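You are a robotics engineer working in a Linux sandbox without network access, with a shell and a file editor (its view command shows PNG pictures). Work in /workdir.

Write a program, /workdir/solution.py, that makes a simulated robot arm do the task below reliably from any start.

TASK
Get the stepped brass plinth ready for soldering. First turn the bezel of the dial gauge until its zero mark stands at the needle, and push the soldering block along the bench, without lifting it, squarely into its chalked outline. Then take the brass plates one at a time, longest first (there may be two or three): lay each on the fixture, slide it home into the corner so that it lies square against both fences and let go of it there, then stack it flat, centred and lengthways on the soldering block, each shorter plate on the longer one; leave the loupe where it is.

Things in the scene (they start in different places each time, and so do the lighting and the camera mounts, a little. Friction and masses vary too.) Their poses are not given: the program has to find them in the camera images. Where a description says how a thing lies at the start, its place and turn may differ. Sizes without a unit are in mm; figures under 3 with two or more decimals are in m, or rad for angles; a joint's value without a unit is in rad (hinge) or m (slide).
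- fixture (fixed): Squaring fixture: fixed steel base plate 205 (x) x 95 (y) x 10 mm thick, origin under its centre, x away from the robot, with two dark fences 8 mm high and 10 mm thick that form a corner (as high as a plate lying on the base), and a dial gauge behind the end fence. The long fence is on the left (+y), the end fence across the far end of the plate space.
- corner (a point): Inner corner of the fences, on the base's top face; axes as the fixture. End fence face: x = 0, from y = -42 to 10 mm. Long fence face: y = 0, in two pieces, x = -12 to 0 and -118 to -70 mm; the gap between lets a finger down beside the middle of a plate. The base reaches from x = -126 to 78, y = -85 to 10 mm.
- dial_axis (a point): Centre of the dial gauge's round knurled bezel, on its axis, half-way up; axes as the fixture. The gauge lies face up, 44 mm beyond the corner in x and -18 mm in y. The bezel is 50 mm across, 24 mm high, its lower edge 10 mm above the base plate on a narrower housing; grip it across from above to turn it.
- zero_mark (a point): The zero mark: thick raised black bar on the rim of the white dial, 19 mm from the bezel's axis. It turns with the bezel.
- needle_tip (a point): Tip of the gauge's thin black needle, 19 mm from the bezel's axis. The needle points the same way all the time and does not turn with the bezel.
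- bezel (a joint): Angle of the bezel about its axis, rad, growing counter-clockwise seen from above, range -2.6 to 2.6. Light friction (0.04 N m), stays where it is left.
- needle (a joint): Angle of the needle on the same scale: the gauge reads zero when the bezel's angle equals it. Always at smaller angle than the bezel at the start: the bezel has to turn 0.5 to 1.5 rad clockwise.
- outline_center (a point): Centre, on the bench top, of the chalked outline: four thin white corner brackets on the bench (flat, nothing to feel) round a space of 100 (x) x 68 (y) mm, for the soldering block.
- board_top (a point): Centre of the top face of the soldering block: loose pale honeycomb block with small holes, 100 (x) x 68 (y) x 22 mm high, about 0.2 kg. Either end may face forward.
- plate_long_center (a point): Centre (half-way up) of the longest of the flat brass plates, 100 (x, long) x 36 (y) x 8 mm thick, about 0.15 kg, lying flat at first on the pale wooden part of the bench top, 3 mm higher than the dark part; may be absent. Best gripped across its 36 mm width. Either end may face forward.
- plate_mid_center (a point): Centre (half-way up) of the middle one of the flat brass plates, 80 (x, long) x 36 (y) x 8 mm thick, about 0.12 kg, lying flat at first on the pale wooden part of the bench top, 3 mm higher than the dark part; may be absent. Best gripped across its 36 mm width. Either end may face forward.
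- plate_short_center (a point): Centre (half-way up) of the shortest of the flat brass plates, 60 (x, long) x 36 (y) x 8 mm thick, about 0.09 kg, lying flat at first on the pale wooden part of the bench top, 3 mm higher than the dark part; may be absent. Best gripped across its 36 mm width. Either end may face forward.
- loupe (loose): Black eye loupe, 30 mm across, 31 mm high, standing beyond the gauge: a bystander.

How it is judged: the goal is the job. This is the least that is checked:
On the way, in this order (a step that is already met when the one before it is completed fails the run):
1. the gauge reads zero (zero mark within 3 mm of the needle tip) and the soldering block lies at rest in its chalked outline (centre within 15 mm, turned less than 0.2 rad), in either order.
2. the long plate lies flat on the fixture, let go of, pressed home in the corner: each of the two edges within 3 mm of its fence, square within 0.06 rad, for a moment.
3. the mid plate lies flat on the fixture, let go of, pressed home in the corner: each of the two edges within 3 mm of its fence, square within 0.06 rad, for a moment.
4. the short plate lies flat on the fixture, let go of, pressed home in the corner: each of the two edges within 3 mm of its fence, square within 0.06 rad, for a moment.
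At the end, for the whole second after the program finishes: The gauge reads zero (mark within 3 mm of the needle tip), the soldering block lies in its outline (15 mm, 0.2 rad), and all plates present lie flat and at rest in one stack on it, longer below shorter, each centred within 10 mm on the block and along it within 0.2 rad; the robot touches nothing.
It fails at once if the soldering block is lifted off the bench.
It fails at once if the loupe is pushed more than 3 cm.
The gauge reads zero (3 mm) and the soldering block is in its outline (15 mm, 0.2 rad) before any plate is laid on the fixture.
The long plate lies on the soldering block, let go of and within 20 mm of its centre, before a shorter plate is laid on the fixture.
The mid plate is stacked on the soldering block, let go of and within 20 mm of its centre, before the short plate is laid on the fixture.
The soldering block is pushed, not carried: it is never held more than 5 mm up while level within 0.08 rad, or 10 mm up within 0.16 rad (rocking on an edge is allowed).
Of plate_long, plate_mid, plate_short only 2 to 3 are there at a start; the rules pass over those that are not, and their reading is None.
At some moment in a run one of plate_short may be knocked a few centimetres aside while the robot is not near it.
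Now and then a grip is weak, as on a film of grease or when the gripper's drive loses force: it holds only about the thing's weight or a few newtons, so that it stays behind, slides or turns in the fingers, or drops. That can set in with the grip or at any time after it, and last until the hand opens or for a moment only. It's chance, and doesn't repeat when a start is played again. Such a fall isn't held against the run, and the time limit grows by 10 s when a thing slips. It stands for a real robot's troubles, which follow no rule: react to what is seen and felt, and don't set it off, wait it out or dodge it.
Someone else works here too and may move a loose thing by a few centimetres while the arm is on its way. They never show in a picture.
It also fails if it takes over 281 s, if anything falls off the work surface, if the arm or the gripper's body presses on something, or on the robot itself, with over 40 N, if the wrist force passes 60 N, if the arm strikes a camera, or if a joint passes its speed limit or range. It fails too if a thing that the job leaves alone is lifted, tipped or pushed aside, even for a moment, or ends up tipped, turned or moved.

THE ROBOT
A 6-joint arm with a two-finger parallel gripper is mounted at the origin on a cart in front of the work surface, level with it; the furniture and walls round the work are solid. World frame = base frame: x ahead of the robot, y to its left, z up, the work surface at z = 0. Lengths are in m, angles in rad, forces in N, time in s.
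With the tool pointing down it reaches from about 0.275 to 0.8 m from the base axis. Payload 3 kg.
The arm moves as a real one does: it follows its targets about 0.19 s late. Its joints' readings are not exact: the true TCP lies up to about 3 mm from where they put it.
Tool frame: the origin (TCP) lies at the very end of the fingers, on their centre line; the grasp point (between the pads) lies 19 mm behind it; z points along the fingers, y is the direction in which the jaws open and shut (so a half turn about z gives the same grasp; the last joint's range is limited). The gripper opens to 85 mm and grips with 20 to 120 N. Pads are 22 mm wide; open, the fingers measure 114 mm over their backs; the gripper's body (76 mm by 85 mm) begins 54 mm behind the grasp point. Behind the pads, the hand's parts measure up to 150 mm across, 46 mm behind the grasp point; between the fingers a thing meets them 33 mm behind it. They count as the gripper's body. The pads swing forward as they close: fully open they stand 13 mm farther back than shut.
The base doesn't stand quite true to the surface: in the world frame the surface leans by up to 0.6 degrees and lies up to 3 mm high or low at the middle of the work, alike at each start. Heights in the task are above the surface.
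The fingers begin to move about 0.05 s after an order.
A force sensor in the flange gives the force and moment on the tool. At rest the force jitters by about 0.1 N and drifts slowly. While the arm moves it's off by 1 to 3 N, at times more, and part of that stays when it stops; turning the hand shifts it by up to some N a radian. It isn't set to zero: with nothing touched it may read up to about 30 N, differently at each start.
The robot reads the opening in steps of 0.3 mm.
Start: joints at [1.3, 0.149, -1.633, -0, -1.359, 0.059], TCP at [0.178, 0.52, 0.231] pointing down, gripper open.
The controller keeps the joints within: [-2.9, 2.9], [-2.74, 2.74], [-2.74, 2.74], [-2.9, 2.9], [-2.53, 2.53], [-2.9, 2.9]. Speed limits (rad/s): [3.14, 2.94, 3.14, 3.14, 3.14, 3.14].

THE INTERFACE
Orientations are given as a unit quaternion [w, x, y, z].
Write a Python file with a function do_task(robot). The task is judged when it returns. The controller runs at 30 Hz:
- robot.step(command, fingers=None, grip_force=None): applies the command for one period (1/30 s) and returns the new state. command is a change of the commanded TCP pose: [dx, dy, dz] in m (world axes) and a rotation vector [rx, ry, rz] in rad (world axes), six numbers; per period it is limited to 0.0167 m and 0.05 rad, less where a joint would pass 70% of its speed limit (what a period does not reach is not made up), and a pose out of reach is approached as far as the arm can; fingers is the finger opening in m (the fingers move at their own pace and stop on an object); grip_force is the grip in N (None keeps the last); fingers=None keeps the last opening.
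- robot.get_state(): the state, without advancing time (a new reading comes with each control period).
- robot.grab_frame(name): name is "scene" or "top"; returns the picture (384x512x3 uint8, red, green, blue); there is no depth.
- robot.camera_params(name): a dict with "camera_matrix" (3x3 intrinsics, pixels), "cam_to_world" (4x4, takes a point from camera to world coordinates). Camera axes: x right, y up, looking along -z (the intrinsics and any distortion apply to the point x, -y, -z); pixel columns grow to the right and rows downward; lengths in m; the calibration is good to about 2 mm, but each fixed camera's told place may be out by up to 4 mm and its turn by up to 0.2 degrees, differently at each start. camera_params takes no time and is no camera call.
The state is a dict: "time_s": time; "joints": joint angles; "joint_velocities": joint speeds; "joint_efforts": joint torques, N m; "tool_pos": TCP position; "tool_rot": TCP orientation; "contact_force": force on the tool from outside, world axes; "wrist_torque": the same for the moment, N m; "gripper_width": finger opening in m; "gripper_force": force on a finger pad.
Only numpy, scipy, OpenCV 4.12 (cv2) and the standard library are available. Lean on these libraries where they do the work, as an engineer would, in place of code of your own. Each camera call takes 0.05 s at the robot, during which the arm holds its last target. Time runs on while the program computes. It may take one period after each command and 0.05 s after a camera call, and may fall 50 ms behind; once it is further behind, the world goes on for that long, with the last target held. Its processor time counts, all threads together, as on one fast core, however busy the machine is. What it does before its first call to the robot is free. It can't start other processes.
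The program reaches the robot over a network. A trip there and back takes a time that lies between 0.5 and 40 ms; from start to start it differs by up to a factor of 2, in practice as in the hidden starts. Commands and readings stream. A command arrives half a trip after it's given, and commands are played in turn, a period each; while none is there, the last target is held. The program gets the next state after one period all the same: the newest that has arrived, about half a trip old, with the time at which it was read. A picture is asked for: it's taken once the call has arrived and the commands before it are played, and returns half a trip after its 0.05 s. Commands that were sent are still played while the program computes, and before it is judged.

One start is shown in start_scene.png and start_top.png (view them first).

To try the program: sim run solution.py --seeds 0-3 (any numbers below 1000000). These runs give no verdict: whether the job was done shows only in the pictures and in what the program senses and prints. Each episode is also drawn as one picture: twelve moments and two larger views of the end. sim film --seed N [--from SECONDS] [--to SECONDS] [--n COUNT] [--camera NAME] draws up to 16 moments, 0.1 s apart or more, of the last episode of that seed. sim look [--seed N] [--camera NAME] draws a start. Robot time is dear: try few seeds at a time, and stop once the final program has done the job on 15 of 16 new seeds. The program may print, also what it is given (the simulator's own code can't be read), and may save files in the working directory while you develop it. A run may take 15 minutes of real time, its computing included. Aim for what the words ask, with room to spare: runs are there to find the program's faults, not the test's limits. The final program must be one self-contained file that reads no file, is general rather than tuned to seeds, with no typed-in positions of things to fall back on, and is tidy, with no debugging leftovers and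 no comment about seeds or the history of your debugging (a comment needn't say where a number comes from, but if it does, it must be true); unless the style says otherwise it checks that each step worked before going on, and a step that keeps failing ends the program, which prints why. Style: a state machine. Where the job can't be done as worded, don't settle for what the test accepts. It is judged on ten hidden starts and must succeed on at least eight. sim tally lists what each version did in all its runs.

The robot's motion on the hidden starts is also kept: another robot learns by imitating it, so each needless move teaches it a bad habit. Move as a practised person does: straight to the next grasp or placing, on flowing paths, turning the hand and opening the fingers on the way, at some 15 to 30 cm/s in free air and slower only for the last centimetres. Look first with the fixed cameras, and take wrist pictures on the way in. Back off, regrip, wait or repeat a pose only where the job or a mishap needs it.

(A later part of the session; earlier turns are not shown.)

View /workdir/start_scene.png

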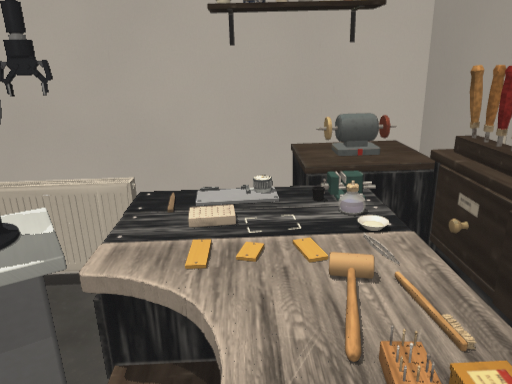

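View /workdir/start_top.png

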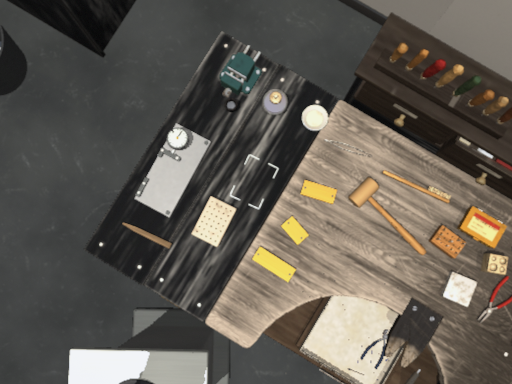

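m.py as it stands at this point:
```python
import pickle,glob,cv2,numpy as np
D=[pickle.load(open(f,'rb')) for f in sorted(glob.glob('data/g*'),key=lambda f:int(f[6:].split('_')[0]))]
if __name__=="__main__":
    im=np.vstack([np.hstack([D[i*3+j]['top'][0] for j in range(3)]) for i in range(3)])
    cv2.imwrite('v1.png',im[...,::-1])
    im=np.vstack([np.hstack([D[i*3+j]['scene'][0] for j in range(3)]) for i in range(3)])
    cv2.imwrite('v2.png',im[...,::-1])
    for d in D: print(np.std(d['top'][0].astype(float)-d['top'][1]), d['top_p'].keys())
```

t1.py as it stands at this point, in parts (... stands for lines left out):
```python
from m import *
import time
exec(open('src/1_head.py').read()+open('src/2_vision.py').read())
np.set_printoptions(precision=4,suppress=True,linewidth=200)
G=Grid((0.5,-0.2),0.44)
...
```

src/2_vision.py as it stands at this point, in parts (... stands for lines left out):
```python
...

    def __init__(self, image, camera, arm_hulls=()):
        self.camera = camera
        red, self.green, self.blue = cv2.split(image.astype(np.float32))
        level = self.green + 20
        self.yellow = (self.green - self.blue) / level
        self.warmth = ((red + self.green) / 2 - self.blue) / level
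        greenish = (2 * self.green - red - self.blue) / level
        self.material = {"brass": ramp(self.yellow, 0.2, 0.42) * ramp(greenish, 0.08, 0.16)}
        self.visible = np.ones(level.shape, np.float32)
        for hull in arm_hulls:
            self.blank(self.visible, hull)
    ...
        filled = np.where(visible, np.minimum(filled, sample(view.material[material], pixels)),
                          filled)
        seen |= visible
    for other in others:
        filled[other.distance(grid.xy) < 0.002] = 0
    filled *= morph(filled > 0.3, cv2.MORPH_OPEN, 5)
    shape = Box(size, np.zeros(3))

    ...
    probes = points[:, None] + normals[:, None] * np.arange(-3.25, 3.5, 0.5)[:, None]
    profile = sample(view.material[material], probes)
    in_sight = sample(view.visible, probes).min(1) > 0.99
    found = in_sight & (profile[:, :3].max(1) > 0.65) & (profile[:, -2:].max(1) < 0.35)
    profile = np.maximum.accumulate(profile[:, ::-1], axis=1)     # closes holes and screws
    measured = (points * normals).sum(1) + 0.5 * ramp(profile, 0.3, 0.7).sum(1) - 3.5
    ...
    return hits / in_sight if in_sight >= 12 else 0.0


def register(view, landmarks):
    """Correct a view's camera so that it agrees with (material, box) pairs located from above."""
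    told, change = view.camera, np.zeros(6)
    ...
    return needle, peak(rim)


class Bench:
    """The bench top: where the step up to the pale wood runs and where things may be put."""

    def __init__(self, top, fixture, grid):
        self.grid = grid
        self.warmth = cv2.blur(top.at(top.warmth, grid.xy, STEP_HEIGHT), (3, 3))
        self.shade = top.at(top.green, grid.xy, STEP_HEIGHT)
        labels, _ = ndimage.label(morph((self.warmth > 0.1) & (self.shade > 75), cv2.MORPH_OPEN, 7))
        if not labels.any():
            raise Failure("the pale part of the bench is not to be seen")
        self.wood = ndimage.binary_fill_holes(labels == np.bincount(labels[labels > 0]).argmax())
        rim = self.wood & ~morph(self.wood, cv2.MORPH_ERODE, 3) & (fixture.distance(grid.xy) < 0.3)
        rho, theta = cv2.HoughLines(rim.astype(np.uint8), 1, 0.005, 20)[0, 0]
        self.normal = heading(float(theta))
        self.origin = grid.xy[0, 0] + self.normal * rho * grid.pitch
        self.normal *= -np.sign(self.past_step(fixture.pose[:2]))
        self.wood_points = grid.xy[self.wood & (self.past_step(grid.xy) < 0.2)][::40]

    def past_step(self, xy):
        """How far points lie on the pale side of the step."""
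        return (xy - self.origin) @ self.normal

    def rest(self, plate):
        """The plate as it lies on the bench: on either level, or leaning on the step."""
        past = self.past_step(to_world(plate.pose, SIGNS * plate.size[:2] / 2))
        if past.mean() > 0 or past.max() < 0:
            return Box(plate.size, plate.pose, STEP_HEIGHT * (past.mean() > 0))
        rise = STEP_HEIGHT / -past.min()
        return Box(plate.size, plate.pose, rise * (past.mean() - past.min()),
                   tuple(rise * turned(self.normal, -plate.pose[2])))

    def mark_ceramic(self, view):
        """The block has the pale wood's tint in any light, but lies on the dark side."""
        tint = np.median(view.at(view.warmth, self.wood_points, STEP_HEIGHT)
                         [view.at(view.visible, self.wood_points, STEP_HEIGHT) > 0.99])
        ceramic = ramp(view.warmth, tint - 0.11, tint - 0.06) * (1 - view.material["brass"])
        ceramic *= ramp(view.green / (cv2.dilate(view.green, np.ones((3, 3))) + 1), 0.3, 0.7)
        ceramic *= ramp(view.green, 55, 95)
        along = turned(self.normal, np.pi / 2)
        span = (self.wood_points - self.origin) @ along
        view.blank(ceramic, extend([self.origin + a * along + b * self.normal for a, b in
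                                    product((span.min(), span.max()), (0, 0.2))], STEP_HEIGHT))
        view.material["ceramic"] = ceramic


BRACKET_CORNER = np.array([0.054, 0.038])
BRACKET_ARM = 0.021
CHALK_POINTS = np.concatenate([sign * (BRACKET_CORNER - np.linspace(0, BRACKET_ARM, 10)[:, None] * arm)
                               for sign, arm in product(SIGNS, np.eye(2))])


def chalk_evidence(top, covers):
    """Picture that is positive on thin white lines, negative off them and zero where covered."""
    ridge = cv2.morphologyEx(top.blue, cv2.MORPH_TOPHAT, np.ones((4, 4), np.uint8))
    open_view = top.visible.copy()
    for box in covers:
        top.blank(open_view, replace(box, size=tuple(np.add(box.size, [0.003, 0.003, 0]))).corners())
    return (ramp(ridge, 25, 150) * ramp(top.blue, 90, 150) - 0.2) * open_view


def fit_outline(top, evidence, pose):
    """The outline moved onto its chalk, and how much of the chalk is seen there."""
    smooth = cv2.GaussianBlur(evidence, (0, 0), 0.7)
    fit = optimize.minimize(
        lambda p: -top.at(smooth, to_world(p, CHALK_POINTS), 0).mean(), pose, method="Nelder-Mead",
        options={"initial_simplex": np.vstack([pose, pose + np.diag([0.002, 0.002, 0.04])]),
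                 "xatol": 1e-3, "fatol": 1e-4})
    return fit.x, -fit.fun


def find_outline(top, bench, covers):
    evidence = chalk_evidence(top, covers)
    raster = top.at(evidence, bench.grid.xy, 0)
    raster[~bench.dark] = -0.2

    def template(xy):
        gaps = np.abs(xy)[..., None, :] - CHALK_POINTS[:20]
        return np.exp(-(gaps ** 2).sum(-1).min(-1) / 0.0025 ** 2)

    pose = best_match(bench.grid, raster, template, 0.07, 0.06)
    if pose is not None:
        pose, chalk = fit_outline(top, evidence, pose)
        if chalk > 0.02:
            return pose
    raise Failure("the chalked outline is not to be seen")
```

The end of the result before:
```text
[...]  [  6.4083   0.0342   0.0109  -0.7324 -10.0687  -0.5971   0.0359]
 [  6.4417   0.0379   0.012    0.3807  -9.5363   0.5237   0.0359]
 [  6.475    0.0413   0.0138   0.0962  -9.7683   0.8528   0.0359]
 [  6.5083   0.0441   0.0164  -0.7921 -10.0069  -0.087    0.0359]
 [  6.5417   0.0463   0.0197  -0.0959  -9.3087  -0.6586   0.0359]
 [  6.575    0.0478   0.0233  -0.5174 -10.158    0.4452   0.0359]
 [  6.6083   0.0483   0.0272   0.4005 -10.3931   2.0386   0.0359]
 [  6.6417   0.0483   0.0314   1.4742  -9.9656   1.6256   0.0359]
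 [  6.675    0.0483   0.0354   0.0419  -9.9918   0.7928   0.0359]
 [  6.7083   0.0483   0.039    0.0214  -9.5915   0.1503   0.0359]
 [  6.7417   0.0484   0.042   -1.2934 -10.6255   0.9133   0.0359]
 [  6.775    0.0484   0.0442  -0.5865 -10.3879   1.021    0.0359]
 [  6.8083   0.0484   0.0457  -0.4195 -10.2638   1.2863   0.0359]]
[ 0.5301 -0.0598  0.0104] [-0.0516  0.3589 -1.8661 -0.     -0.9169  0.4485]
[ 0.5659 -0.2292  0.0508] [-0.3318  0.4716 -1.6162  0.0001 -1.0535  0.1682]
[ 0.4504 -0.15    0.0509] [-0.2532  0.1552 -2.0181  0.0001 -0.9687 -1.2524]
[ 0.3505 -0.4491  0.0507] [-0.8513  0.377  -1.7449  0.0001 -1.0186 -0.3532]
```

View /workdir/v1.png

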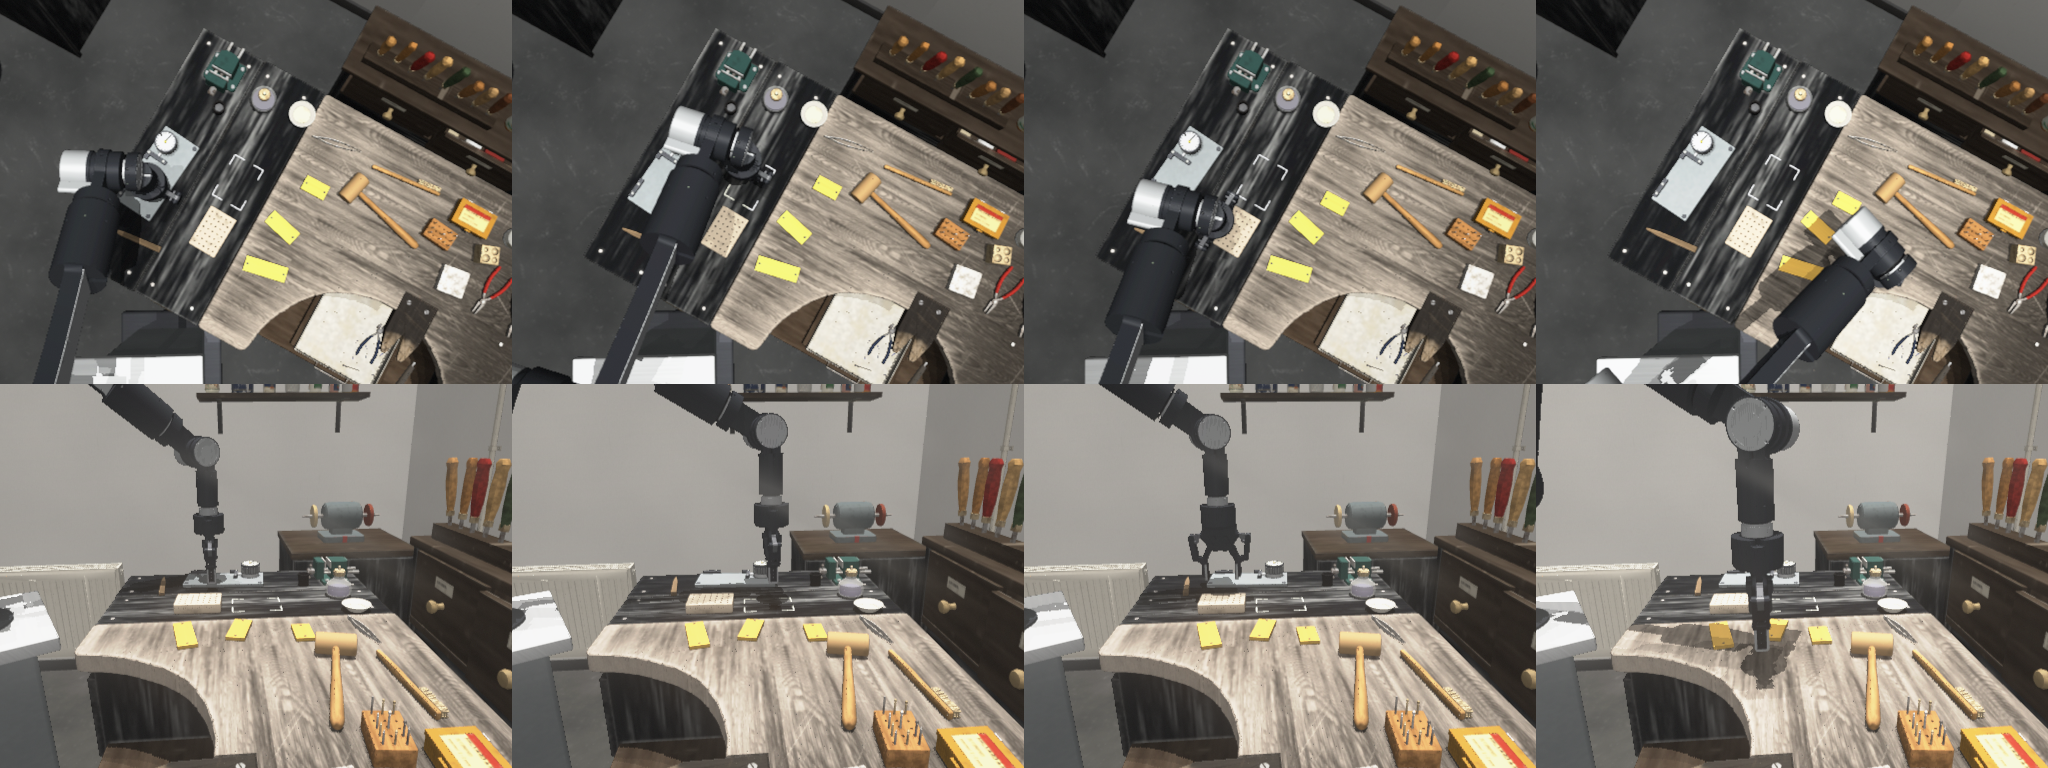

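```bash
cd /workdir; python3 - <<'E'
s=open('src/2_vision.py').read()
s=s.replace('''        red, self.green, self.blue = cv2.split(image.astype(np.float32))
        level = self.green + 20
        self.yellow = (self.green - self.blue) / level
        self.warmth = ((red + self.green) / 2 - self.blue) / level
        greenish = (2 * self.green - red - self.blue) / level
        self.material = {"brass": ramp(self.yellow, 0.2, 0.42) * ramp(greenish, 0.08, 0.16)}
''','''        self.red, self.green, self.blue = cv2.split(image.astype(np.float32))
        level = self.green + 20
        self.yellow = (self.green - self.blue) / level
        orange = (self.red - self.green) / level
        self.warmth = self.yellow + orange / 2
        # Wooden tools are as yellow as a plate's sides, but more orange than its top.
        tops = morph((self.yellow > 0.3) & (self.yellow - orange > 0.135), cv2.MORPH_OPEN, 3)
        self.material = {"brass": ramp(self.yellow, 0.18, 0.38) * morph(tops, cv2.MORPH_DILATE, 13)}
''')
s=s.replace('''    for other in others:
        filled[other.distance(grid.xy) < 0.002] = 0
''','''    for other in others:
        seen &= other.distance(grid.xy) > 0.002
''')
s=s.replace("profile[:, :3].max(1) > 0.65","profile[:, :6].max(1) > 0.65")
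s=s.replace('''def register(''','''def unexplained_brass(views, plates):
    """Pixels near the plates that are clearly brass outside them, or clearly not inside."""
    count = 0
    for view in views:
        outside = np.ones(view.visible.shape, np.uint8)
        for plate in plates:
            view.blank(outside, plate.corners())
        brass = morph(view.material["brass"] > 0.5, cv2.MORPH_CLOSE, 3)
        extra = brass & morph(outside, cv2.MORPH_ERODE, 3) & ~morph(outside, cv2.MORPH_ERODE, 11)
        missing = (outside == 0) & ~morph(brass, cv2.MORPH_DILATE, 5)
        count += np.sum((extra | missing) & (view.visible > 0))
    return count


def register(''')
a=s.index('class Bench'); b=s.index('def chalk_evidence')
s=s[:a]+'''class Bench:
    """The bench top: where the step up to the pale wood runs and where there is room."""

    def __init__(self, top, fixture, grid):
        self.grid = grid
        warmth = cv2.blur(top.at(top.warmth, grid.xy, STEP_HEIGHT), (3, 3))
        shade = top.at(top.green, grid.xy, STEP_HEIGHT)
        labels, _ = ndimage.label(morph((warmth > 0.1) & (shade > 75), cv2.MORPH_OPEN, 7))
        if not labels.any():
            raise Failure("the pale part of the bench is not to be seen")
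        wood = ndimage.binary_fill_holes(labels == np.bincount(labels[labels > 0]).argmax())
        rim = wood & ~morph(wood, cv2.MORPH_ERODE, 3) & (fixture.distance(grid.xy) < 0.35)
        rho, theta = cv2.HoughLines(rim.astype(np.uint8), 1, 0.005, 20)[0, 0]
        self.normal = heading(float(theta))
        self.origin = grid.xy[0, 0] + self.normal * rho * grid.pitch
        self.normal *= -np.sign(self.past_step(fixture.pose[:2]))
        past = self.past_step(grid.xy)
        along = (grid.xy - self.origin) @ turned(self.normal, np.pi / 2)
        self.ends = np.percentile(along[wood & (np.abs(past - 0.015) < 0.01)], [1, 99])
        self.dark = (past < 0) & (along > self.ends[0]) & (along < self.ends[1])
        wood &= (past > 0) & (past < 0.22)
        self.wood_points = grid.xy[wood][::40]
        bare_wood = wood & (np.abs(warmth - np.median(warmth[wood])) < 0.05)
        self.bare_wood = morph(bare_wood, cv2.MORPH_CLOSE, 2)
        bright = morph((shade > 165) & self.dark, cv2.MORPH_OPEN, 9)
        coloured = morph((warmth > 0.27) | (warmth < -0.09), cv2.MORPH_OPEN, 3) & (shade > 60)
        self.clutter = bright | coloured | self.loupe_mask(top)

    def loupe_mask(self, top):
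        """The loupe shows as a grey lens in a black ring."""
        shade = top.at(top.green, self.grid.xy, LOUPE_HEIGHT)
        radius = np.linalg.norm(Grid((0, 0), LOUPE_RADIUS, self.grid.pitch).xy, axis=-1)
        lens = cv2.erode(shade, (radius < 0.0065).astype(np.uint8))
        ring = cv2.dilate(shade, (np.abs(radius - 0.0128) < 0.001).astype(np.uint8))
        centres = (lens > 1.15 * ring + 5) & self.dark
        return self.grid.distance_to(centres) < LOUPE_RADIUS + 0.005

    def map_room(self, things):
        """Measure the free room, counting the places of the job's own things as free."""
        own = np.any([thing.distance(self.grid.xy) < 0.008 for thing in things], axis=0)
        pale = self.past_step(self.grid.xy) > 0
        self.clutter_gap = self.grid.distance_to(self.clutter & ~own)
        self.wood_room = self.grid.distance_to(~(self.bare_wood | own & pale))

    def past_step(self, xy):
        """How far points lie on the pale side of the step."""
        return (xy - self.origin) @ self.normal

    def rest(self, plate):
        """The plate as it lies on the bench: on either level, or leaning on the step."""
        past = self.past_step(to_world(plate.pose, SIGNS * plate.size[:2] / 2))
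        if past.mean() > 0 or past.max() < 0:
            return Box(plate.size, plate.pose, STEP_HEIGHT * (past.mean() > 0))
        rise = STEP_HEIGHT / -past.min()
        return Box(plate.size, plate.pose, rise * (past.mean() - past.min()),
                   tuple(rise * turned(self.normal, -plate.pose[2])))

    def mark_ceramic(self, view):
        """The block has the pale wood's tint, unless overexposed, but lies on the dark side."""
        tint = view.red - view.blue
        in_sight = view.at(view.visible, self.wood_points, STEP_HEIGHT) > 0.99
        wood = np.median(view.at(tint, self.wood_points[in_sight], STEP_HEIGHT))
        glare = cv2.morphologyEx(np.maximum(view.red - 225, 0), cv2.MORPH_OPEN, np.ones((3, 3)))
        ceramic = ramp(tint + 0.6 * glare, 0.3 * wood, 0.7 * wood) * (1 - view.material["brass"])
        along = turned(self.normal, np.pi / 2)
        view.blank(ceramic, extend([self.origin + a * along + b * self.normal
                                    for a, b in product(self.ends, (0, 0.3))], STEP_HEIGHT))
        view.material["ceramic"] = ceramic


BRACKET_CORNER, BRACKET_ARM = np.array([0.0537, 0.0377]), 0.025
CHALK_POINTS = np.concatenate([sign * (BRACKET_CORNER - np.linspace(0, BRACKET_ARM * arm, 10))
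                               for sign, arm in product(SIGNS, np.eye(2))])


'''+s[b:]
a=s.index('def find_outline')
s=s[:a]+'''def find_outline(top, bench, covers):
    evidence = chalk_evidence(top, covers)
    raster = np.where(bench.dark & (bench.clutter_gap > 0.01) & (bench.past_step(bench.grid.xy) < -0.004),
                      top.at(evidence, bench.grid.xy, 0), np.float32(-0.2))

    def template(xy):
        x, y = np.moveaxis(BRACKET_CORNER - np.abs(xy), -1, 0)
        off = np.minimum(np.hypot(x - np.clip(x, 0, BRACKET_ARM), y),
                         np.hypot(x, y - np.clip(y, 0, BRACKET_ARM)))
        return np.exp(-(off / 0.0025) ** 2)

    pose = best_match(bench.grid, raster, template, 0.07, 0.06)
    if pose is not None:
        pose, chalk = fit_outline(top, evidence, pose)
        if chalk > 0.02:
            return pose, chalk
    raise Failure("the chalked outline is not to be seen")


def find_block(top, bench, grid):
    pale = Box((2, 2, 0), extend(bench.origin + bench.normal, np.arctan2(*bench.normal[::-1])))
    block = search_box([top], "ceramic", BLOCK_SIZE, 0.0, grid, [pale])
    if block is not None:
        block = fit_box([top], "ceramic", block)
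        if agreement([top], "ceramic", block) > 0.5:
            return block
    raise Failure("the soldering block is not to be seen")


def find_plates(top, bench, grid):
    """The plates that are there, by name, longest first."""
    plates = {}
    for name, length in PLATE_LENGTHS.items():
        plate = search_box([top], "brass", (length, PLATE_WIDTH, PLATE_THICK), STEP_HEIGHT, grid,
                           plates.values())
        if plate is not None:
            plate = bench.rest(fit_box([top], "brass", bench.rest(plate)))
            if agreement([top], "brass", plate) > 0.84:
                plates[name] = plate
    if len(plates) < 2:
        raise Failure("fewer than two plates are to be seen")
    return plates


'''
open('src/2_vision.py','w').write(s)
E
cat > src/3_push.py <<'E'
# ---------------------------------------------------------------- planning the pushes
# Two spread fingertips against one face steer the block like a trolley: it follows any arc
# whose friction load the fingers can supply without slipping or losing a contact.

PUSH_FRICTION = 0.4
FACE_YAW = np.arange(4) * np.pi / 2                     # push direction in the block's frame
FACE_DEPTH = np.array(BLOCK_SIZE[:2] * 2) / 2           # from the centre back to that face
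FACE_OPENING = np.array([0.042, 0.066] * 2)
PAD_THICK = 0.007
NEW_STROKE_COST = 0.2                                   # in metres of pushing
BLOCK_RIM = np.array([p for p in lattice(*BLOCK_SIZE[:2], 0.012)
                      if Box(BLOCK_SIZE, np.zeros(3)).distance(p) > -1e-6])


def finger_points(opening):
    """The footprint of both fingers in the hand's frame."""
    finger = lattice(PAD_WIDTH, FINGER_THICK, 0.012) + [0, (opening + FINGER_THICK) / 2]
    return np.vstack([finger, -finger])


def follow_arc(pose, twist):
    """Pose after a steady motion (dx, dy, turn) given in the pose's own frame."""
    turn = twist[..., 2]
    chord = turned(twist[..., :2], turn / 2) * np.sinc(turn / (2 * np.pi))[..., None]
    return extend(to_world(pose, chord), pose[..., 2] + turn)


def arc_between(start, end):
    turn = end[..., 2] - start[..., 2]
    chord = turned(to_local(start, end[..., :2]), -turn / 2)
    return extend(chord / np.sinc(turn / (2 * np.pi))[..., None], turn)


def push_demand(twist):
    """The best face to push on for each arc, and the share of the fingers' hold it needs."""
    feet = SIGNS * BLOCK_SIZE[:2] / 2
    swing = turned(feet, np.pi / 2)
    slip = twist[:, None, :2] + twist[:, None, 2:] * swing
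    slip /= np.linalg.norm(slip, axis=-1, keepdims=True) + 1e-9
    moment = (slip * swing).sum((1, 2))[:, None]
    ahead, aside = np.moveaxis(turned(slip.sum(1)[:, None], -FACE_YAW), -1, 0)
    lever = 0.8 * (FACE_OPENING / 2 + PAD_THICK)
    need = np.maximum(np.abs(aside) / PUSH_FRICTION, np.abs(FACE_DEPTH * aside + moment) / lever)
    demand = np.where(ahead > 0.1, need / np.maximum(ahead, 0.1), np.inf)
    return demand.argmin(1), demand.min(1)


def pusher_pose(block_pose, face, gap=0.0):
    yaw = block_pose[..., 2] + FACE_YAW[face]
    back = np.asarray(FACE_DEPTH[face] + PAD_WIDTH / 2 + gap)
    return extend(block_pose[..., :2] - heading(yaw) * back[..., None], yaw)


def arc_library():
    arcs = np.array([extend(turned([length, length * drift], yaw), turn)
                     for yaw, length, drift, turn in product(
                         FACE_YAW, (0.015, 0.03, 0.05, 0.075, 0.11), (-0.25, 0, 0.25),
                         (-1.0, -0.7, -0.45, -0.25, -0.1, 0, 0.1, 0.25, 0.45, 0.7, 1.0))])
    return arcs[push_demand(arcs)[1] < 0.85]


ARCS = arc_library()
RUN_UP = 0.009          # gap behind the block at which the fingers come down


@dataclass
class Stroke:
    """One unbroken push: the face pushed on and the block's poses along the way."""
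    face: int
    poses: np.ndarray


class PushPlanner:
    """Finds the cheapest chain of up to three arcs that brings the block to its goal."""

    def __init__(self, start, goal, block_room, finger_room):
        self.start, self.block_room, self.finger_room = start, block_room, finger_room
        turn = wrap(goal[2] - start[2], np.pi)
        turns = [turn] + [turn - np.copysign(np.pi, turn)] * int(abs(turn) > 1.0)
        self.goals = extend(np.tile(goal[:2], (len(turns), 1)), start[2] + np.array(turns))
        tightest = block_room(to_world(np.array([start, goal])[:, None], BLOCK_RIM)).min()
        self.least_room = min(0.004, tightest - 0.001)

    def plan(self):
        """The strokes to make, or None if there is no way."""
        best_cost, best = np.inf, None
        for chains in (self.one_arc, self.two_arcs, self.three_arcs):
            cost, chain = self.cheapest(chains(), best_cost)
            if chain is not None:
                best_cost, best = cost, self.strokes(chain)
            if best and chains != self.one_arc and (len(best) == 1 or best_cost < 0.4):
                break
        return best

    def one_arc(self):
        slack = np.array(list(product((-0.002, 0, 0.002), (-0.002, 0, 0.002), (-0.025, 0, 0.025))))
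        goals = follow_arc(self.goals[:, None], slack).reshape(-1, 3)
        return np.stack(np.broadcast_arrays(self.start, goals), 1)

    def last_arcs(self):
        goals = np.repeat(self.goals, len(ARCS), 0)
        vias = follow_arc(goals, -np.tile(ARCS, (len(self.goals), 1)))
        return np.stack([vias, goals], 1)[self.is_free(vias, goals)]

    def two_arcs(self):
        return np.insert(self.last_arcs(), 0, self.start, axis=1)

    def three_arcs(self):
        vias = follow_arc(self.start, ARCS)
        vias = vias[self.is_free(np.broadcast_to(self.start, vias.shape), vias)]
        chains = self.two_arcs()
        pairs = np.random.default_rng(0).permutation(len(vias) * len(chains))[:25000]
        first, last = np.divmod(pairs, max(len(chains), 1))
        return np.insert(chains[last], 1, vias[first], axis=1)

    def cheapest(self, chains, limit):
        twists = arc_between(chains[:, :-1], chains[:, 1:])
        face, demand = (a.reshape(twists.shape[:2]) for a in push_demand(twists.reshape(-1, 3)))
        length = np.linalg.norm(twists * [1, 1, 0.06], axis=-1)
        miss = np.linalg.norm((chains[:, -1:] - self.goals) * [1, 1, 0.08], axis=-1).min(1)
        new_stroke = np.diff(face, axis=1, prepend=face[:, :1]) != 0
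        # Later strokes keep some hold in reserve to make up for the errors of earlier ones.
        allowed = np.where(new_stroke.cumsum(1) > 0, 0.7, 1.0)
        cost = ((length + (0.5 * length + 0.01) * demand ** 2 + 0.005).sum(1)
                + NEW_STROKE_COST * new_stroke.sum(1) + 20 * miss)
        order = np.flatnonzero((demand < allowed).all(1) & (cost < limit))
        order = order[np.argsort(cost[order])][:3000]
        for batch in np.split(order, [20, 200, 1000]):
            starts, ends = chains[batch, :-1], chains[batch, 1:]
            free = self.is_free(starts.reshape(-1, 3), ends.reshape(-1, 3))
            batch = batch[free.reshape(starts.shape[:2]).all(1)]
            if len(batch):
                return cost[batch[0]], chains[batch[0]]
        return np.inf, None

    def is_free(self, starts, ends):
        """Which arcs leave room for both the block and the fingers."""
        twists = arc_between(starts, ends)
        face = push_demand(twists)[0][:, None]
        share = np.linspace(0, 1, 9)
        poses = follow_arc(starts[:, None], twists[:, None] * share[:, None])
        hands = pusher_pose(poses, face, RUN_UP * (share == 0))
        fingers = np.array([finger_points(opening) for opening in FACE_OPENING])[face]
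        return ((self.block_room(to_world(poses[:, :, None], BLOCK_RIM)) > self.least_room).all((1, 2))
                & (self.finger_room(to_world(hands[:, :, None], fingers)) > 0.004).all((1, 2)))

    @staticmethod
    def strokes(chain):
        twists = arc_between(chain[:-1], chain[1:])
        strokes = []
        for start, twist, face in zip(chain, twists, push_demand(twists)[0]):
            count = int(np.linalg.norm(twist[:2]) / 0.001) + 2
            poses = follow_arc(start, twist * np.linspace(0, 1, count)[:, None])
            if strokes and strokes[-1].face == face:
                strokes[-1].poses = np.vstack([strokes[-1].poses, poses[1:]])
            else:
                strokes.append(Stroke(face, poses))
        return strokes


E
cat > src/4_arm.py <<'E'
# ---------------------------------------------------------------- the arm

TRAVEL_SPEED, PUSH_SPEED, TOUCH_SPEED = 0.28, 0.07, 0.006
TURN_SPEED, ACCELERATION = 1.35, 0.8
LAG_STEPS = 8           # periods until a command shows in the readings
TOUCH_FORCE, BUMP_FORCE = 4.5, 30.0
GRIP_FORCE = 30.0
PATH_METRIC = np.array([1, 1, 1, 0.06])


class Mishap(Exception):
    """A step went wrong in a way that a fresh look and another try may mend."""


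def tip_setback(opening):
    """How far the fingertips stand behind the TCP: they swing on links 57 mm long."""
    link, shut = 0.0572, -0.0059
    return np.sqrt(link ** 2 - shut ** 2) - np.sqrt(link ** 2 - (shut + opening / 2) ** 2)


def arch(start, end, height, straight):
    """Up, across at the height and down, with rounded corners and a straight last stretch."""
    over = [np.r_[p[:2], max(p[2], height), p[3]] for p in (start, end)]
    across = over[1] - over[0]
    cut = across * min(0.5, 0.06 / (np.linalg.norm(across * PATH_METRIC) + 1e-9))
    rise = np.minimum(start + [0, 0, 0.012, 0], over[0])
    fall = np.minimum(end + [0, 0, straight, 0], over[1])
    t = np.linspace(0, 1, 25)[:, None]
    corners = [(1 - t) ** 2 * a + 2 * t * (1 - t) * b + t ** 2 * c
               for a, b, c in ((rise, over[0], over[0] + cut), (over[1] - cut, over[1], fall))]
    return np.vstack([*corners, end])


class Arm:
    """Moves the downward-pointing hand; its poses are (x, y, z, yaw) in the arm's frame."""

    def __init__(self, robot):
        self.robot = robot
        self.state = robot.get_state()
        self.target = self.pose
        self.opening = self.width
        self.carrying = False

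    @property
    def pose(self):
        axes = Rotation.from_quat(np.roll(self.state["tool_rot"], -1)).as_matrix()
        return np.r_[self.state["tool_pos"], np.arctan2(axes[1, 0], axes[0, 0])]

    @property
    def force(self):
        return np.array(self.state["contact_force"])

    @property
    def width(self):
        return self.state["gripper_width"]

    def step(self, target):
        change = target - self.target
        self.state = self.robot.step([*change[:3], 0, 0, change[3]], self.opening, GRIP_FORCE)
        self.target = np.array(target)

    def wait(self, steps):
        for _ in range(steps):
            self.step(self.target)

    def follow(self, path, speed=TRAVEL_SPEED, end_speed=0.0):
        """Move along a path as fast as its bends and the hand's turning allow."""
        path = np.vstack([self.target, path])
        run = np.r_[0, np.linalg.norm(np.diff(path, axis=0) * PATH_METRIC, axis=1).cumsum()]
        if run[-1] < 1e-4:
            return
        s, pitch = np.linspace(0, run[-1], int(run[-1] / 0.002) + 9, retstep=True)
        path = np.stack([np.interp(s, run, column) for column in path.T], 1)
        tangent = np.gradient(path, pitch, axis=0)
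        bend = np.linalg.norm(np.gradient(tangent[:, :3], pitch, axis=0), axis=1)
        squared = np.minimum(np.minimum(speed, TURN_SPEED / (np.abs(tangent[:, 3]) + 1e-9)) ** 2,
                             1.5 * ACCELERATION / (ndimage.uniform_filter1d(bend, 5) + 1e-9))
        squared[[0, -1]] = 0, end_speed ** 2
        pace = np.sqrt((squared + 2 * ACCELERATION * np.abs(s - s[:, None])).min(1))
        times = np.r_[0, np.cumsum(2 * pitch / (pace[1:] + pace[:-1]))]
        ticks = np.linspace(0, times[-1], int(times[-1] / DT) + 2)[1:]
        idle = self.force
        for target in np.stack([np.interp(ticks, times, column) for column in path.T], 1):
            self.step(target)
            if np.linalg.norm(self.force - idle) > BUMP_FORCE:
                self.ease_to(np.r_[self.pose[:3], self.target[3]])
                raise Mishap("the hand ran into something")
            if self.carrying and self.width < PLATE_WIDTH - 0.005:
                raise Mishap("the plate slipped out of the fingers")

    def ease_to(self, target):
        """Shift the target a short way at once, to take a load off."""
        count = int(np.linalg.norm((target - self.target)[:3]) / 0.008) + 2
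        for pose in np.linspace(self.target, target, count + 1)[1:]:
            self.step(pose)

    def feel(self, direction, travel, speed=TOUCH_SPEED, force=TOUCH_FORCE):
        """Creep along a direction until something resists; returns where, or None."""
        direction = np.r_[direction, 0]
        count = int(travel / (speed * DT)) + 1
        start, loads = self.target, [-self.force @ direction[:3]]
        for tick in range(1, count + LAG_STEPS):
            self.step(start + direction * travel * min(tick / count, 1))
            loads.append(-self.force @ direction[:3])
            if loads[-1] - np.median(loads[:-1][-30:]) > force * (2 if tick < LAG_STEPS else 1):
                return np.r_[self.pose[:3], self.target[3]]
        return None

    def grip(self):
        """Close the fingers until they stop; returns the width of what they hold."""
        self.opening = 0.0
        widths = [self.width]
        while len(widths) < 6 or (widths[-3] - widths[-1] > 0.0004 and len(widths) < 40):
            self.wait(1)
            widths.append(self.width)
        return self.width

    def release(self, opening):
        self.opening, self.carrying = opening, False
        for _ in range(20):
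            self.wait(1)
            if self.width > opening - 0.004:
                break

    def hulls(self, states):
        """Convex bodies that enclose the fingers, the hand and the forearm in all the states."""
        def block(x, y, z):
            return np.array(list(product(x, y, z)))

        parts = []
        for state in states:
            axes = Rotation.from_quat(np.roll(state["tool_rot"], -1)).as_matrix() * [1, -1, -1]
            gap, tip = state["gripper_width"] / 2, tip_setback(state["gripper_width"]) - 0.004
            finger = np.vstack([block((-0.015, 0.015), (gap - 0.003, gap + 0.018), [tip, 0.04]),
                                block((-0.022, 0.022), (0.005, 0.075), (0.06, 0.1))])
            hand = [finger, finger * [1, -1, 1], block((-0.045, 0.045), (-0.05, 0.05), (0.07, 0.33))]
            pitch = abs(state["joints"][4])
            tube = block([0], (0.0, 0.12), (0.28, 0.39))
            arm = [block((-0.05, 0.05), (-0.05, 0.115), (0.28, 0.39)),
                   np.vstack([tube, tube + 0.45 * np.array([-np.sin(pitch), 0, np.cos(pitch)])])]
            swing = Rotation.from_euler("z", state["joints"][0]).as_matrix()
            parts.append([body @ frame.T + state["tool_pos"]
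                          for bodies, frame in ((hand, axes), (arm, swing)) for body in bodies])
        return [np.vstack(bodies) for bodies in zip(*parts)]


class Estimate:
    """A few unknowns, refined by linear measurements (a Kalman filter without dynamics)."""

    def __init__(self, spreads):
        self.mean, self.covariance = np.zeros(len(spreads)), np.diag(np.square(spreads))

    def spread(self, row):
        return np.sqrt(row @ self.covariance @ row)

    def update(self, row, value, error):
        gain = self.covariance @ row / (self.spread(row) ** 2 + error ** 2)
        self.mean = self.mean + gain * (value - row @ self.mean)
        self.covariance = self.covariance - np.outer(gain, row @ self.covariance)


E
cat > src/5_world.py <<'E'
# ---------------------------------------------------------------- what is known of the bench

GAUGE_TOLERANCE = 0.07
BLOCK_TOLERANCE = (0.007, 0.08)
PICK_OPENINGS = (0.056, 0.046)


class World:
    """Where everything is believed to be, kept up to date from pictures."""

    def __init__(self, top, scene):
        below = top.camera.place - top.camera.axes[:, 2] * top.camera.place[2] / top.camera.axes[2, 2]
        self.middle = below[:2]
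        fine, self.coarse = Grid(self.middle, 0.38), Grid(self.middle, 0.38, 0.003)
        self.fixture = find_fixture(top, fine)
        self.corner = extend(to_world(self.fixture.pose, CORNER), self.fixture.pose[2])
        self.dial = to_world(self.fixture.pose, DIAL)
        self.fittings = [Box((*size, height), extend(to_world(self.corner, centre), self.corner[2]))
                         for centre, size, height in (((0.005, -0.016), (0.010, 0.052), 0.018),
                                                      ((-0.006, 0.005), (0.012, 0.010), 0.018),
                                                      ((-0.094, 0.005), (0.048, 0.010), 0.018),
                                                      (DIAL - CORNER, (0.05, 0.05), DIAL_TOP))]
        self.needle, mark = read_gauge(top, self.fixture)
        self.gauge_error, self.gauge_seen = wrap(mark - self.needle), True
        self.bench = Bench(top, self.fixture, fine)
        for view in (top, scene):
            self.bench.mark_ceramic(view)
        self.block = find_block(top, self.bench, self.coarse)
        self.plates = find_plates(top, self.bench, self.coarse)
        self.stacked = []
        self.bench.map_room(self.things())
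        self.outline, self.chalk_seen = find_outline(top, self.bench, self.things())
        landmarks = [("ceramic", self.block)] + [("brass", p) for p in self.plates.values()]
        self.cameras = {"top": top.camera, "scene": register(scene, landmarks)}

    def things(self):
        return [self.fixture, self.block, *self.plates.values()]

    def waiting(self):
        """Names of the plates not yet stacked, longest first."""
        return [name for name in self.plates if name not in self.stacked]

    def other_plates(self, name):
        return [plate for other, plate in self.plates.items() if other != name]

    def gauge_is_zero(self):
        return abs(self.gauge_error) < GAUGE_TOLERANCE

    def block_is_home(self):
        # With plates on it the block is partly covered and its pose is read less exactly.
        tolerance = np.multiply(BLOCK_TOLERANCE, 1.5 if self.stacked else 1.0)
        return np.all(pose_error(self.block.pose, self.outline) < tolerance)

    def home_of(self, name):
        """The plate as it lies when pressed into the fixture's corner."""
        size = self.plates[name].size
        centre = to_world(self.corner, -np.array(size[:2]) / 2)
        return Box(size, extend(centre, self.corner[2]), self.fixture.top)

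    def move_block(self, pose):
        """Note a new pose of the block; the stack rides along."""
        for name in self.stacked:
            plate = self.plates[name]
            centre = to_world(pose, to_local(self.block.pose, plate.pose[:2]))
            self.plates[name] = replace(
                plate, pose=extend(centre, plate.pose[2] + pose[2] - self.block.pose[2]))
        self.block = replace(self.block, pose=pose)

    # ---- keeping up with the pictures

    def track(self, views, material, box, others=(), settle=lambda box: box):
        """The box where the pictures show it, at or near its last place; None if they do not."""
        found = fit_box(views, material, box, rounds=2)
        score = agreement(views, material, found)
        if score < 0.75:
            moved = search_box(views, material, box.size, box.z, Grid(box.pose[:2], 0.12, 0.003), others)
            if moved is not None:
                moved = fit_box(views, material, settle(fit_box(views, material, settle(moved))))
                moved_score = agreement(views, material, moved)
                if moved_score > score + 0.05:
                    found, score = moved, moved_score
        return found if score > 0.55 else None

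    def see_block(self, views):
        block = self.track(views, "ceramic", self.block)
        if block is not None:
            turn = wrap(block.pose[2] - self.block.pose[2], np.pi)
            pose = extend(block.pose[:2], self.block.pose[2] + turn)
            if not self.stacked or np.any(np.array(pose_error(pose, self.block.pose)) > (0.005, 0.08)):
                self.move_block(pose)
        return block is not None

    def see_plate(self, views, name):
        before = self.plates[name]
        settle = self.bench.rest if before.z < 1.5 * STEP_HEIGHT else lambda box: box
        plate = self.track(views, "brass", before, self.other_plates(name), settle)
        if plate is not None and np.any(np.array(pose_error(plate.pose, before.pose)) > (0.003, 0.08)):
            self.plates[name] = plate
        return plate is not None

    def see_from_above(self, top):
        """Read the gauge and the chalk again, as far as they are in sight."""
        if top.sees(self.dial + lattice(0.05, 0.05, 0.01), DIAL_TOP):
            mark = read_gauge(top, self.fixture, self.needle)[1]
            self.gauge_error, self.gauge_seen = wrap(mark - self.needle), True
        if self.chalk_seen < 0.2:
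            outline, chalk = fit_outline(top, chalk_evidence(top, self.things()), self.outline)
            if chalk > 1.3 * self.chalk_seen:
                self.outline, self.chalk_seen = outline, chalk

    def stack_looks_right(self, views):
        return unexplained_brass(views, [self.plates[name] for name in self.stacked]) < 12

    def relocate(self, views, name):
        """Find a plate that may lie anywhere, on anything, in pictures clear of the arm."""
        others, last = self.other_plates(name), self.plates[name]
        levels = {STEP_HEIGHT, self.fixture.top, self.block.top, *(round(p.top, 3) for p in others)}
        guesses = [search_box(seen_in, "brass", last.size, z, self.coarse, others)
                   for z in levels for seen_in in (views, views[:1])]
        guesses += [last.shifted(np.r_[heading(last.pose[2]) * slide, 0, 0, 0, 0])
                    for slide in (0, -0.008, 0.008, -0.016, 0.016)]
        fits = [fit_box(views, "brass", guess, ANY_POSE, 8) for guess in guesses if guess is not None]
        plate = max(fits, key=lambda fit: 40 * agreement(views, "brass", fit)
                    - unexplained_brass(views, [fit, *others]))
        if unexplained_brass(views, [plate, *others]) > 120:
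            raise Failure(f"the {name} plate is not to be found lying on a face")
        resting = self.bench.rest(plate)
        on_bench = abs(plate.z - resting.z) < 0.002 and np.hypot(*plate.slope) < 0.1
        self.plates[name] = resting if on_bench else plate

    def is_stacked(self, name):
        """Whether a plate lies flat, centred and lengthways on the block or on the stack so far."""
        plate = self.plates[name]
        level = self.block.top + PLATE_THICK * len(self.stacked)
        return (np.all(np.array(pose_error(plate.pose, self.block.pose)) < (0.006, 0.1))
                and abs(plate.z - level) < 0.004)

    # ---- room to move

    def room(self, xy, boxes):
        """Distance of points from the boxes and from whatever else lies on the bench."""
        gaps = [self.bench.grid.lookup(self.bench.clutter_gap, xy)]
        return np.min(gaps + [box.distance(xy) for box in boxes], axis=0)

    def grasp(self, name, block=None):
        """Where to take a plate: the hand's pose, its opening and the room left to the fingers."""
        plate = self.plates[name]
        half = plate.size[0] / 2
        yaw = self.corner[2] + wrap(plate.pose[2] - self.corner[2], np.pi)
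        boxes = [self.fixture, block or self.block, *self.fittings, *self.other_plates(name)]
        boxes = [box for box in boxes if box.top > plate.z + 0.003]
        # Near the middle, and so that a finger meets the gap in the long fence.
        places = half + FENCE_GAP_X + np.linspace(-0.007, 0.013, 11)
        liked = np.clip(0, places[1], places[-4])
        options = []
        for place, opening in product(places, PICK_OPENINGS):
            pose = extend(plate.pose[:2] + place * heading(yaw), yaw)
            room = self.room(to_world(pose, finger_points(opening)), boxes).min()
            merit = 5 * min(room, 0.004) + 0.5 * opening - abs(place - liked)
            options.append((merit, pose, opening, room))
        return max(options, key=lambda option: option[0])[1:]

    def plan_push(self, plates):
        """Strokes that bring the block home past the given plates, or None."""
        grid = Grid((self.block.pose[:2] + self.outline[:2]) / 2, 0.22, 0.004)
        plates = [self.plates[name] for name in plates]
        depth = -self.bench.past_step(grid.xy)
        # The bench is only trusted to reach as far as things are seen to lie on it.
        deepest = max(-self.bench.past_step(box.corners()[:, :2]).min() for box in self.things())
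        on_dark = self.bench.grid.lookup(self.bench.dark.astype(np.float32), grid.xy - 0.02 * self.bench.normal)
        block_room = np.min([self.room(grid.xy, [self.fixture, *plates]), depth,
                             deepest + 0.01 - depth, on_dark - 0.5], axis=0)
        radius = np.linalg.norm(grid.xy, axis=-1)
        finger_room = np.min([self.room(grid.xy, [*self.fittings, *plates]),
                              self.fittings[-1].distance(grid.xy) - 0.01,
                              radius - REACH[0], REACH[1] - radius], axis=0)
        return PushPlanner(self.block.pose, self.outline, lambda xy: grid.lookup(block_room, xy),
                           lambda xy: grid.lookup(finger_room, xy)).plan()

    def plan_block(self):
        """A plate that must first be taken out of the block's way, or else the strokes."""
        goal = replace(self.block, pose=self.outline)
        for name in self.waiting():
            plate = self.plates[name]
            gap = goal.distance(to_world(plate.pose, lattice(*plate.size[:2]))).min()
            if gap < 0.006 or gap < 0.03 and self.grasp(name, goal)[2] < 0.003 < self.grasp(name)[2]:
                return name, None
        strokes = self.plan_push(self.waiting())
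        if strokes:
            return None, strokes
        strokes = self.plan_push([])
        if not strokes:
            raise Failure("there is no way to push the block into its outline")
        track = np.vstack([stroke.poses[:, :2] for stroke in strokes])
        return min(self.waiting(), key=lambda name: self.plates[name].distance(track).min()), None

    def parking_place(self, name):
        """The nearest place on bare pale wood with room for a plate and the fingers."""
        plate = self.plates[name]
        spots = self.coarse.xy[::4, ::4].reshape(-1, 2)
        radius = np.linalg.norm(spots, axis=1)
        spots = spots[(self.bench.grid.lookup(self.bench.wood_room, spots) > 0.03)
                      & (radius > REACH[0]) & (radius < REACH[1] - 0.05)]
        yaw = self.corner[2] + wrap(plate.pose[2] - self.corner[2], np.pi)
        poses = np.vstack([extend(spots, a) for a in np.linspace(yaw, self.corner[2], 3)])
        shape = np.vstack([lattice(*plate.size[:2], 0.015), finger_points(PICK_OPENINGS[0])])
        points = to_world(poses[:, None], shape)
        room = np.minimum(self.bench.grid.lookup(self.bench.wood_room, points),
                          self.room(points, self.other_plates(name)) - 0.015).min(1)
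        if not np.any(room > 0):
            raise Failure(f"there is no room to put the {name} plate aside")
        effort = np.linalg.norm((poses - extend(plate.pose[:2], yaw)) * [1, 1, 0.03], axis=1)
        return Box(plate.size, poses[np.argmax(20 * np.minimum(room, 0.008) - effort)], STEP_HEIGHT)


E
cat > t3.py <<'E'
from m import *
import time,sys
exec(''.join(open(f).read() for f in sorted(glob.glob('src/[1-5]*'))))
np.set_printoptions(precision=3,suppress=True,linewidth=200)
# camera poses for the look pictures: from static features matched to a reference picture
ref=D[7]; rc=Camera.from_params(ref['top_p']); sift=cv2.SIFT_create(contrastThreshold=0.02); k0,d0=sift.detectAndCompute(ref['top'][0],None)
def cam_for(im):
    k,d=sift.detectAndCompute(im,None); M=[a for a,b in cv2.BFMatcher().knnMatch(d0,d,2) if a.distance<.75*b.distance]
    p0=np.array([k0[m.queryIdx].pt for m in M]); p1=np.array([k[m.trainIdx].pt for m in M])
    r=extend(p0,1)@np.linalg.inv(rc.matrix).T@rc.axes.T; X=rc.place-r*rc.place[2]/r[:,2:]
    ok,rv,tv,inl=cv2.solvePnPRansac(X,p1,rc.matrix,None,cv2.Rodrigues(rc.axes.T)[0],(-rc.axes.T@rc.place).reshape(3,1),True,reprojectionError=1.0)
    R=cv2.Rodrigues(rv)[0]; return Camera(rc.matrix,R.T,(-R.T@tv).ravel())
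cases=[(f'g{i}',d['top'][0],Camera.from_params(d['top_p']),d) for i,d in enumerate(D)]
for f in sorted(glob.glob('looks/*.png'),key=lambda f:int(f[6:-4])):
    im=cv2.imread(f)[...,::-1].copy(); cases.append((f[6:-4],im,cam_for(im),None))
if len(sys.argv)>1: cases=[c for c in cases if c[0] in sys.argv[1:]]
T=[]
for nm,im,cam,d in cases:
    top=View(im,cam); sc=View(d['scene'][0],Camera.from_params(d['scene_p'])) if d else View(im,cam)
    S=1.5; out=cv2.resize(im[...,::-1],None,fx=S,fy=S); t0=time.process_time()
    def poly(P,c): cv2.polylines(out,[cv2.convexHull(((cam.project(P)+.5)*S*8-4).astype(np.int32))],True,c,1,cv2.LINE_AA,3)
    try:
        w=World(top,sc); t1=time.process_time(); msg=''
        for p in (cam.project(extend(w.bench.grid.xy[w.bench.clutter_gap==0][::3],0))*S).astype(int): cv2.circle(out,tuple(p),0,(0,0,255))
        for b in w.things(): poly(b.corners(),(255,0,255))
        poly(Box((.1,.068,0),w.outline).corners(),(0,255,0))
        if d: msg=' '.join(f"{(fit_box([sc],m_,x).pose-x.pose)*1000//1} {agreement([sc],m_,x):.2f}" for m_,x in [('ceramic',w.block)]+[('brass',p) for p in w.plates.values()])
        parked=[]
        for _ in range(4):
            t2=time.process_time(); n,st=w.plan_block(); t3=time.process_time()
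            if not n: break
            w.plates[n]=w.parking_place(n); parked.append(n); poly(w.plates[n].corners(),(255,255,0))
        for s,c in zip(st,[(255,128,0),(0,200,255),(255,255,255)]):
            for p in list(s.poses[::12])+[s.poses[-1]]:
                F=extend(to_world(pusher_pose(p,s.face),finger_points(FACE_OPENING[s.face])),0); poly(F[:9],c); poly(F[9:],c)
            if s is not st[-1]: poly(Box((.1,.068,0),s.poses[-1]).corners(),c)
        print(nm,list(w.plates),f'ndl {w.needle-w.corner[2]:.2f} turn {w.gauge_error:.2f} out',w.outline,f'{w.chalk_seen:.2f}',parked,[len(s.poses) for s in st],f't {t1-t0:.2f} {t3-t2:.2f}',msg)
    except Failure as e: print(nm,'FAIL',e)
    out=out[int(70*S):int(310*S),int(115*S):int(375*S)].copy(); cv2.putText(out,nm,(5,20),0,.7,(0,255,255),2); T.append(out)
while len(T)%20: T.append(T[0]*0)
for k in range(len(T)//20): cv2.imwrite(f'v{k+1}.png',np.vstack([np.hstack(T[k*20+i*5:k*20+i*5+5]) for i in range(4)]))
E
OMP_NUM_THREADS=1 OPENBLAS_NUM_THREADS=1 python3 t3.py
```

```text
g0 ['long', 'mid', 'short'] ndl -0.11 turn 1.06 out [ 0.564 -0.253 -0.637] 0.52 [] [145] t 0.65 0.02 [-1.  0.  4.] 1.00 [ 0. -1. -2.] 1.00 [-1. -1.  5.] 1.00 [  0.  -1. -12.] 0.98
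g1 ['long', 'mid', 'short'] ndl 0.17 turn 0.99 out [ 0.563 -0.248 -0.423] 0.37 ['mid', 'short'] [151] t 0.58 0.02 [-1.  0.  6.] 1.00 [0. 0. 4.] 0.86 [-1. -2. -9.] 0.72 [-1. -1.  9.] 0.97
g2 ['long', 'mid'] ndl 0.06 turn 1.04 out [ 0.552 -0.266 -0.488] 0.30 [] [31] t 0.61 0.02 [-1. -1.  4.] 1.00 [-1. -1. -4.] 1.00 [-1.  0. 21.] 1.00
g3 FAIL there is no way to push the block into its outline
g4 ['long', 'mid', 'short'] ndl -0.27 turn 1.19 out [ 0.554 -0.267 -0.407] 0.35 [] [137] t 0.51 0.02 [ 0.  0. -1.] 1.00 [-1.  0.  4.] 1.00 [ 0. -1. 10.] 1.00 [  0.  -2. -16.] 0.85
g5 ['long', 'mid', 'short'] ndl 0.09 turn 0.85 out [ 0.562 -0.263 -0.52 ] 0.25 [] [34] t 0.53 0.01 [-1.  0.  1.] 1.00 [ 0. -1. -2.] 1.00 [-1.  0.  6.] 1.00 [ -1.   0. -13.] 1.00
g6 ['long', 'short'] ndl 0.23 turn 0.80 out [ 0.564 -0.261 -0.615] 0.20 ['short'] [38, 111] t 0.52 0.02 [-1. -1. -4.] 0.99 [-1.  0. 16.] 1.00 [  0.  -1. -13.] 1.00
g7 ['long', 'mid', 'short'] ndl -0.06 turn 1.20 out [ 0.546 -0.245 -0.532] 0.39 [] [130] t 0.56 0.02 [ 0. -1. -6.] 1.00 [-1.  0. -1.] 1.00 [ 0.  0. 14.] 0.98 [ 0. -1.  7.] 0.92
g8 ['long', 'mid', 'short'] ndl 0.22 turn 0.68 out [ 0.555 -0.259 -0.532] 0.30 [] [45, 52] t 0.53 0.01 [-1.  0. 13.] 0.99 [-1.  0.  0.] 1.00 [-1.  0. -2.] 1.00 [ 1. -1. 43.] 0.86
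g9 ['long', 'mid'] ndl 0.13 turn 1.05 out [ 0.573 -0.242 -0.543] 0.49 [] [181] t 0.50 0.02 [ 0.  0. -9.] 1.00 [ 0. -1. 12.] 1.00 [-1.  0.  9.] 1.00
g10 ['long', 'mid'] ndl 0.00 turn 0.81 out [ 0.563 -0.243 -0.416] 0.47 [] [128] t 0.56 0.02 [-1. -2. 16.] 0.81 [ 0.  0. -2.] 1.00 [ 0. -1. -7.] 0.98
g11 ['long', 'mid', 'short'] ndl -0.17 turn 1.35 out [ 0.54  -0.266 -0.493] 0.43 [] [145] t 0.54 0.02 [-1.  0. -1.] 1.00 [ 0.  0. -1.] 1.00 [-1.  0. 18.] 1.00 [  0.  -1. -20.] 0.98
g12 ['long', 'mid', 'short'] ndl -0.08 turn 0.94 out [ 0.562 -0.263 -0.441] 0.18 ['long'] [126] t 0.51 0.02 [-1.  0. 11.] 1.00 [ 0. -1. 14.] 1.00 [-1.  0. -8.] 1.00 [-1. -1.  1.] 1.00
g13 ['long', 'mid', 'short'] ndl -0.23 turn 1.42 out [ 0.563 -0.268 -0.409] 0.39 [] [191] t 0.56 0.01 [-1.  0. -3.] 0.95 [ 0. -1.  2.] 0.84 [  0.   0. -18.] 1.00 [ -1.   0. -13.] 1.00
g14 ['mid', 'short'] ndl 0.10 turn 0.92 out [ 0.563 -0.244 -0.503] 0.34 [] [25, 17] t 0.52 0.02 [-1. -1.  5.] 1.00 [ 0. -1. -4.] 0.98 [  0.   0. -25.] 1.00
g15 ['long', 'short'] ndl 0.01 turn 0.76 out [ 0.563 -0.256 -0.41 ] 0.30 [] [152] t 0.50 0.01 [  0.   0. -13.] 1.00 [ 0. -1. -8.] 1.00 [-1. -1.  3.] 1.00
16 ['long', 'mid', 'short'] ndl 0.06 turn 0.67 out [ 0.571 -0.245 -0.455] 0.32 [] [87] t 0.52 0.02 
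17 ['mid', 'short'] ndl -0.17 turn 1.11 out [ 0.557 -0.251 -0.638] 0.42 [] [111] t 0.53 0.01 
18 ['long', 'mid', 'short'] ndl 0.26 turn 0.77 out [ 0.563 -0.252 -0.615] 0.28 ['long'] [50] t 0.58 0.01 
19 ['long', 'short'] ndl -0.13 turn 1.18 out [ 0.567 -0.253 -0.425] 0.43 [] [142] t 0.54 0.01 
20 ['long', 'mid', 'short'] ndl -0.05 turn 0.80 out [ 0.548 -0.24  -0.535] 0.39 [] [122, 31] t 0.57 0.09 
21 ['long', 'mid', 'short'] ndl 0.08 turn 1.10 out [ 0.555 -0.264 -0.48 ] 0.31 ['long'] [32, 185] t 0.49 0.14 
22 ['long', 'mid', 'short'] ndl -0.02 turn 1.22 out [ 0.57  -0.244 -0.511] 0.46 [] [127] t 0.54 0.02 
23 ['long', 'short'] ndl 0.06 turn 1.08 out [ 0.551 -0.262 -0.528] 0.28 [] [125, 31] t 0.56 0.02 
24 ['long', 'mid'] ndl 0.04 turn 0.98 out [ 0.57  -0.266 -0.441] 0.19 [] [90, 32] t 0.49 0.08 
25 ['long', 'mid'] ndl -0.23 turn 1.09 out [ 0.572 -0.247 -0.591] 0.42 [] [118] t 0.52 0.01 
26 ['long', 'mid', 'short'] ndl 0.17 turn 0.82 out [ 0.563 -0.263 -0.601] 0.36 [] [147] t 0.34 0.01 
27 ['long', 'mid', 'short'] ndl 0.23 turn 0.88 out [ 0.546 -0.262 -0.416] 0.35 [] [47, 52] t 0.52 0.02 
Traceback (most recent call last):
  File "/workdir/t3.py", line 23, in <module>
    w=World(top,sc); t1=time.process_time(); msg=''
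  File "<string>", line 873, in __init__
  File "<string>", line 402, in __init__
TypeError: 'NoneType' object is not subscriptable
```

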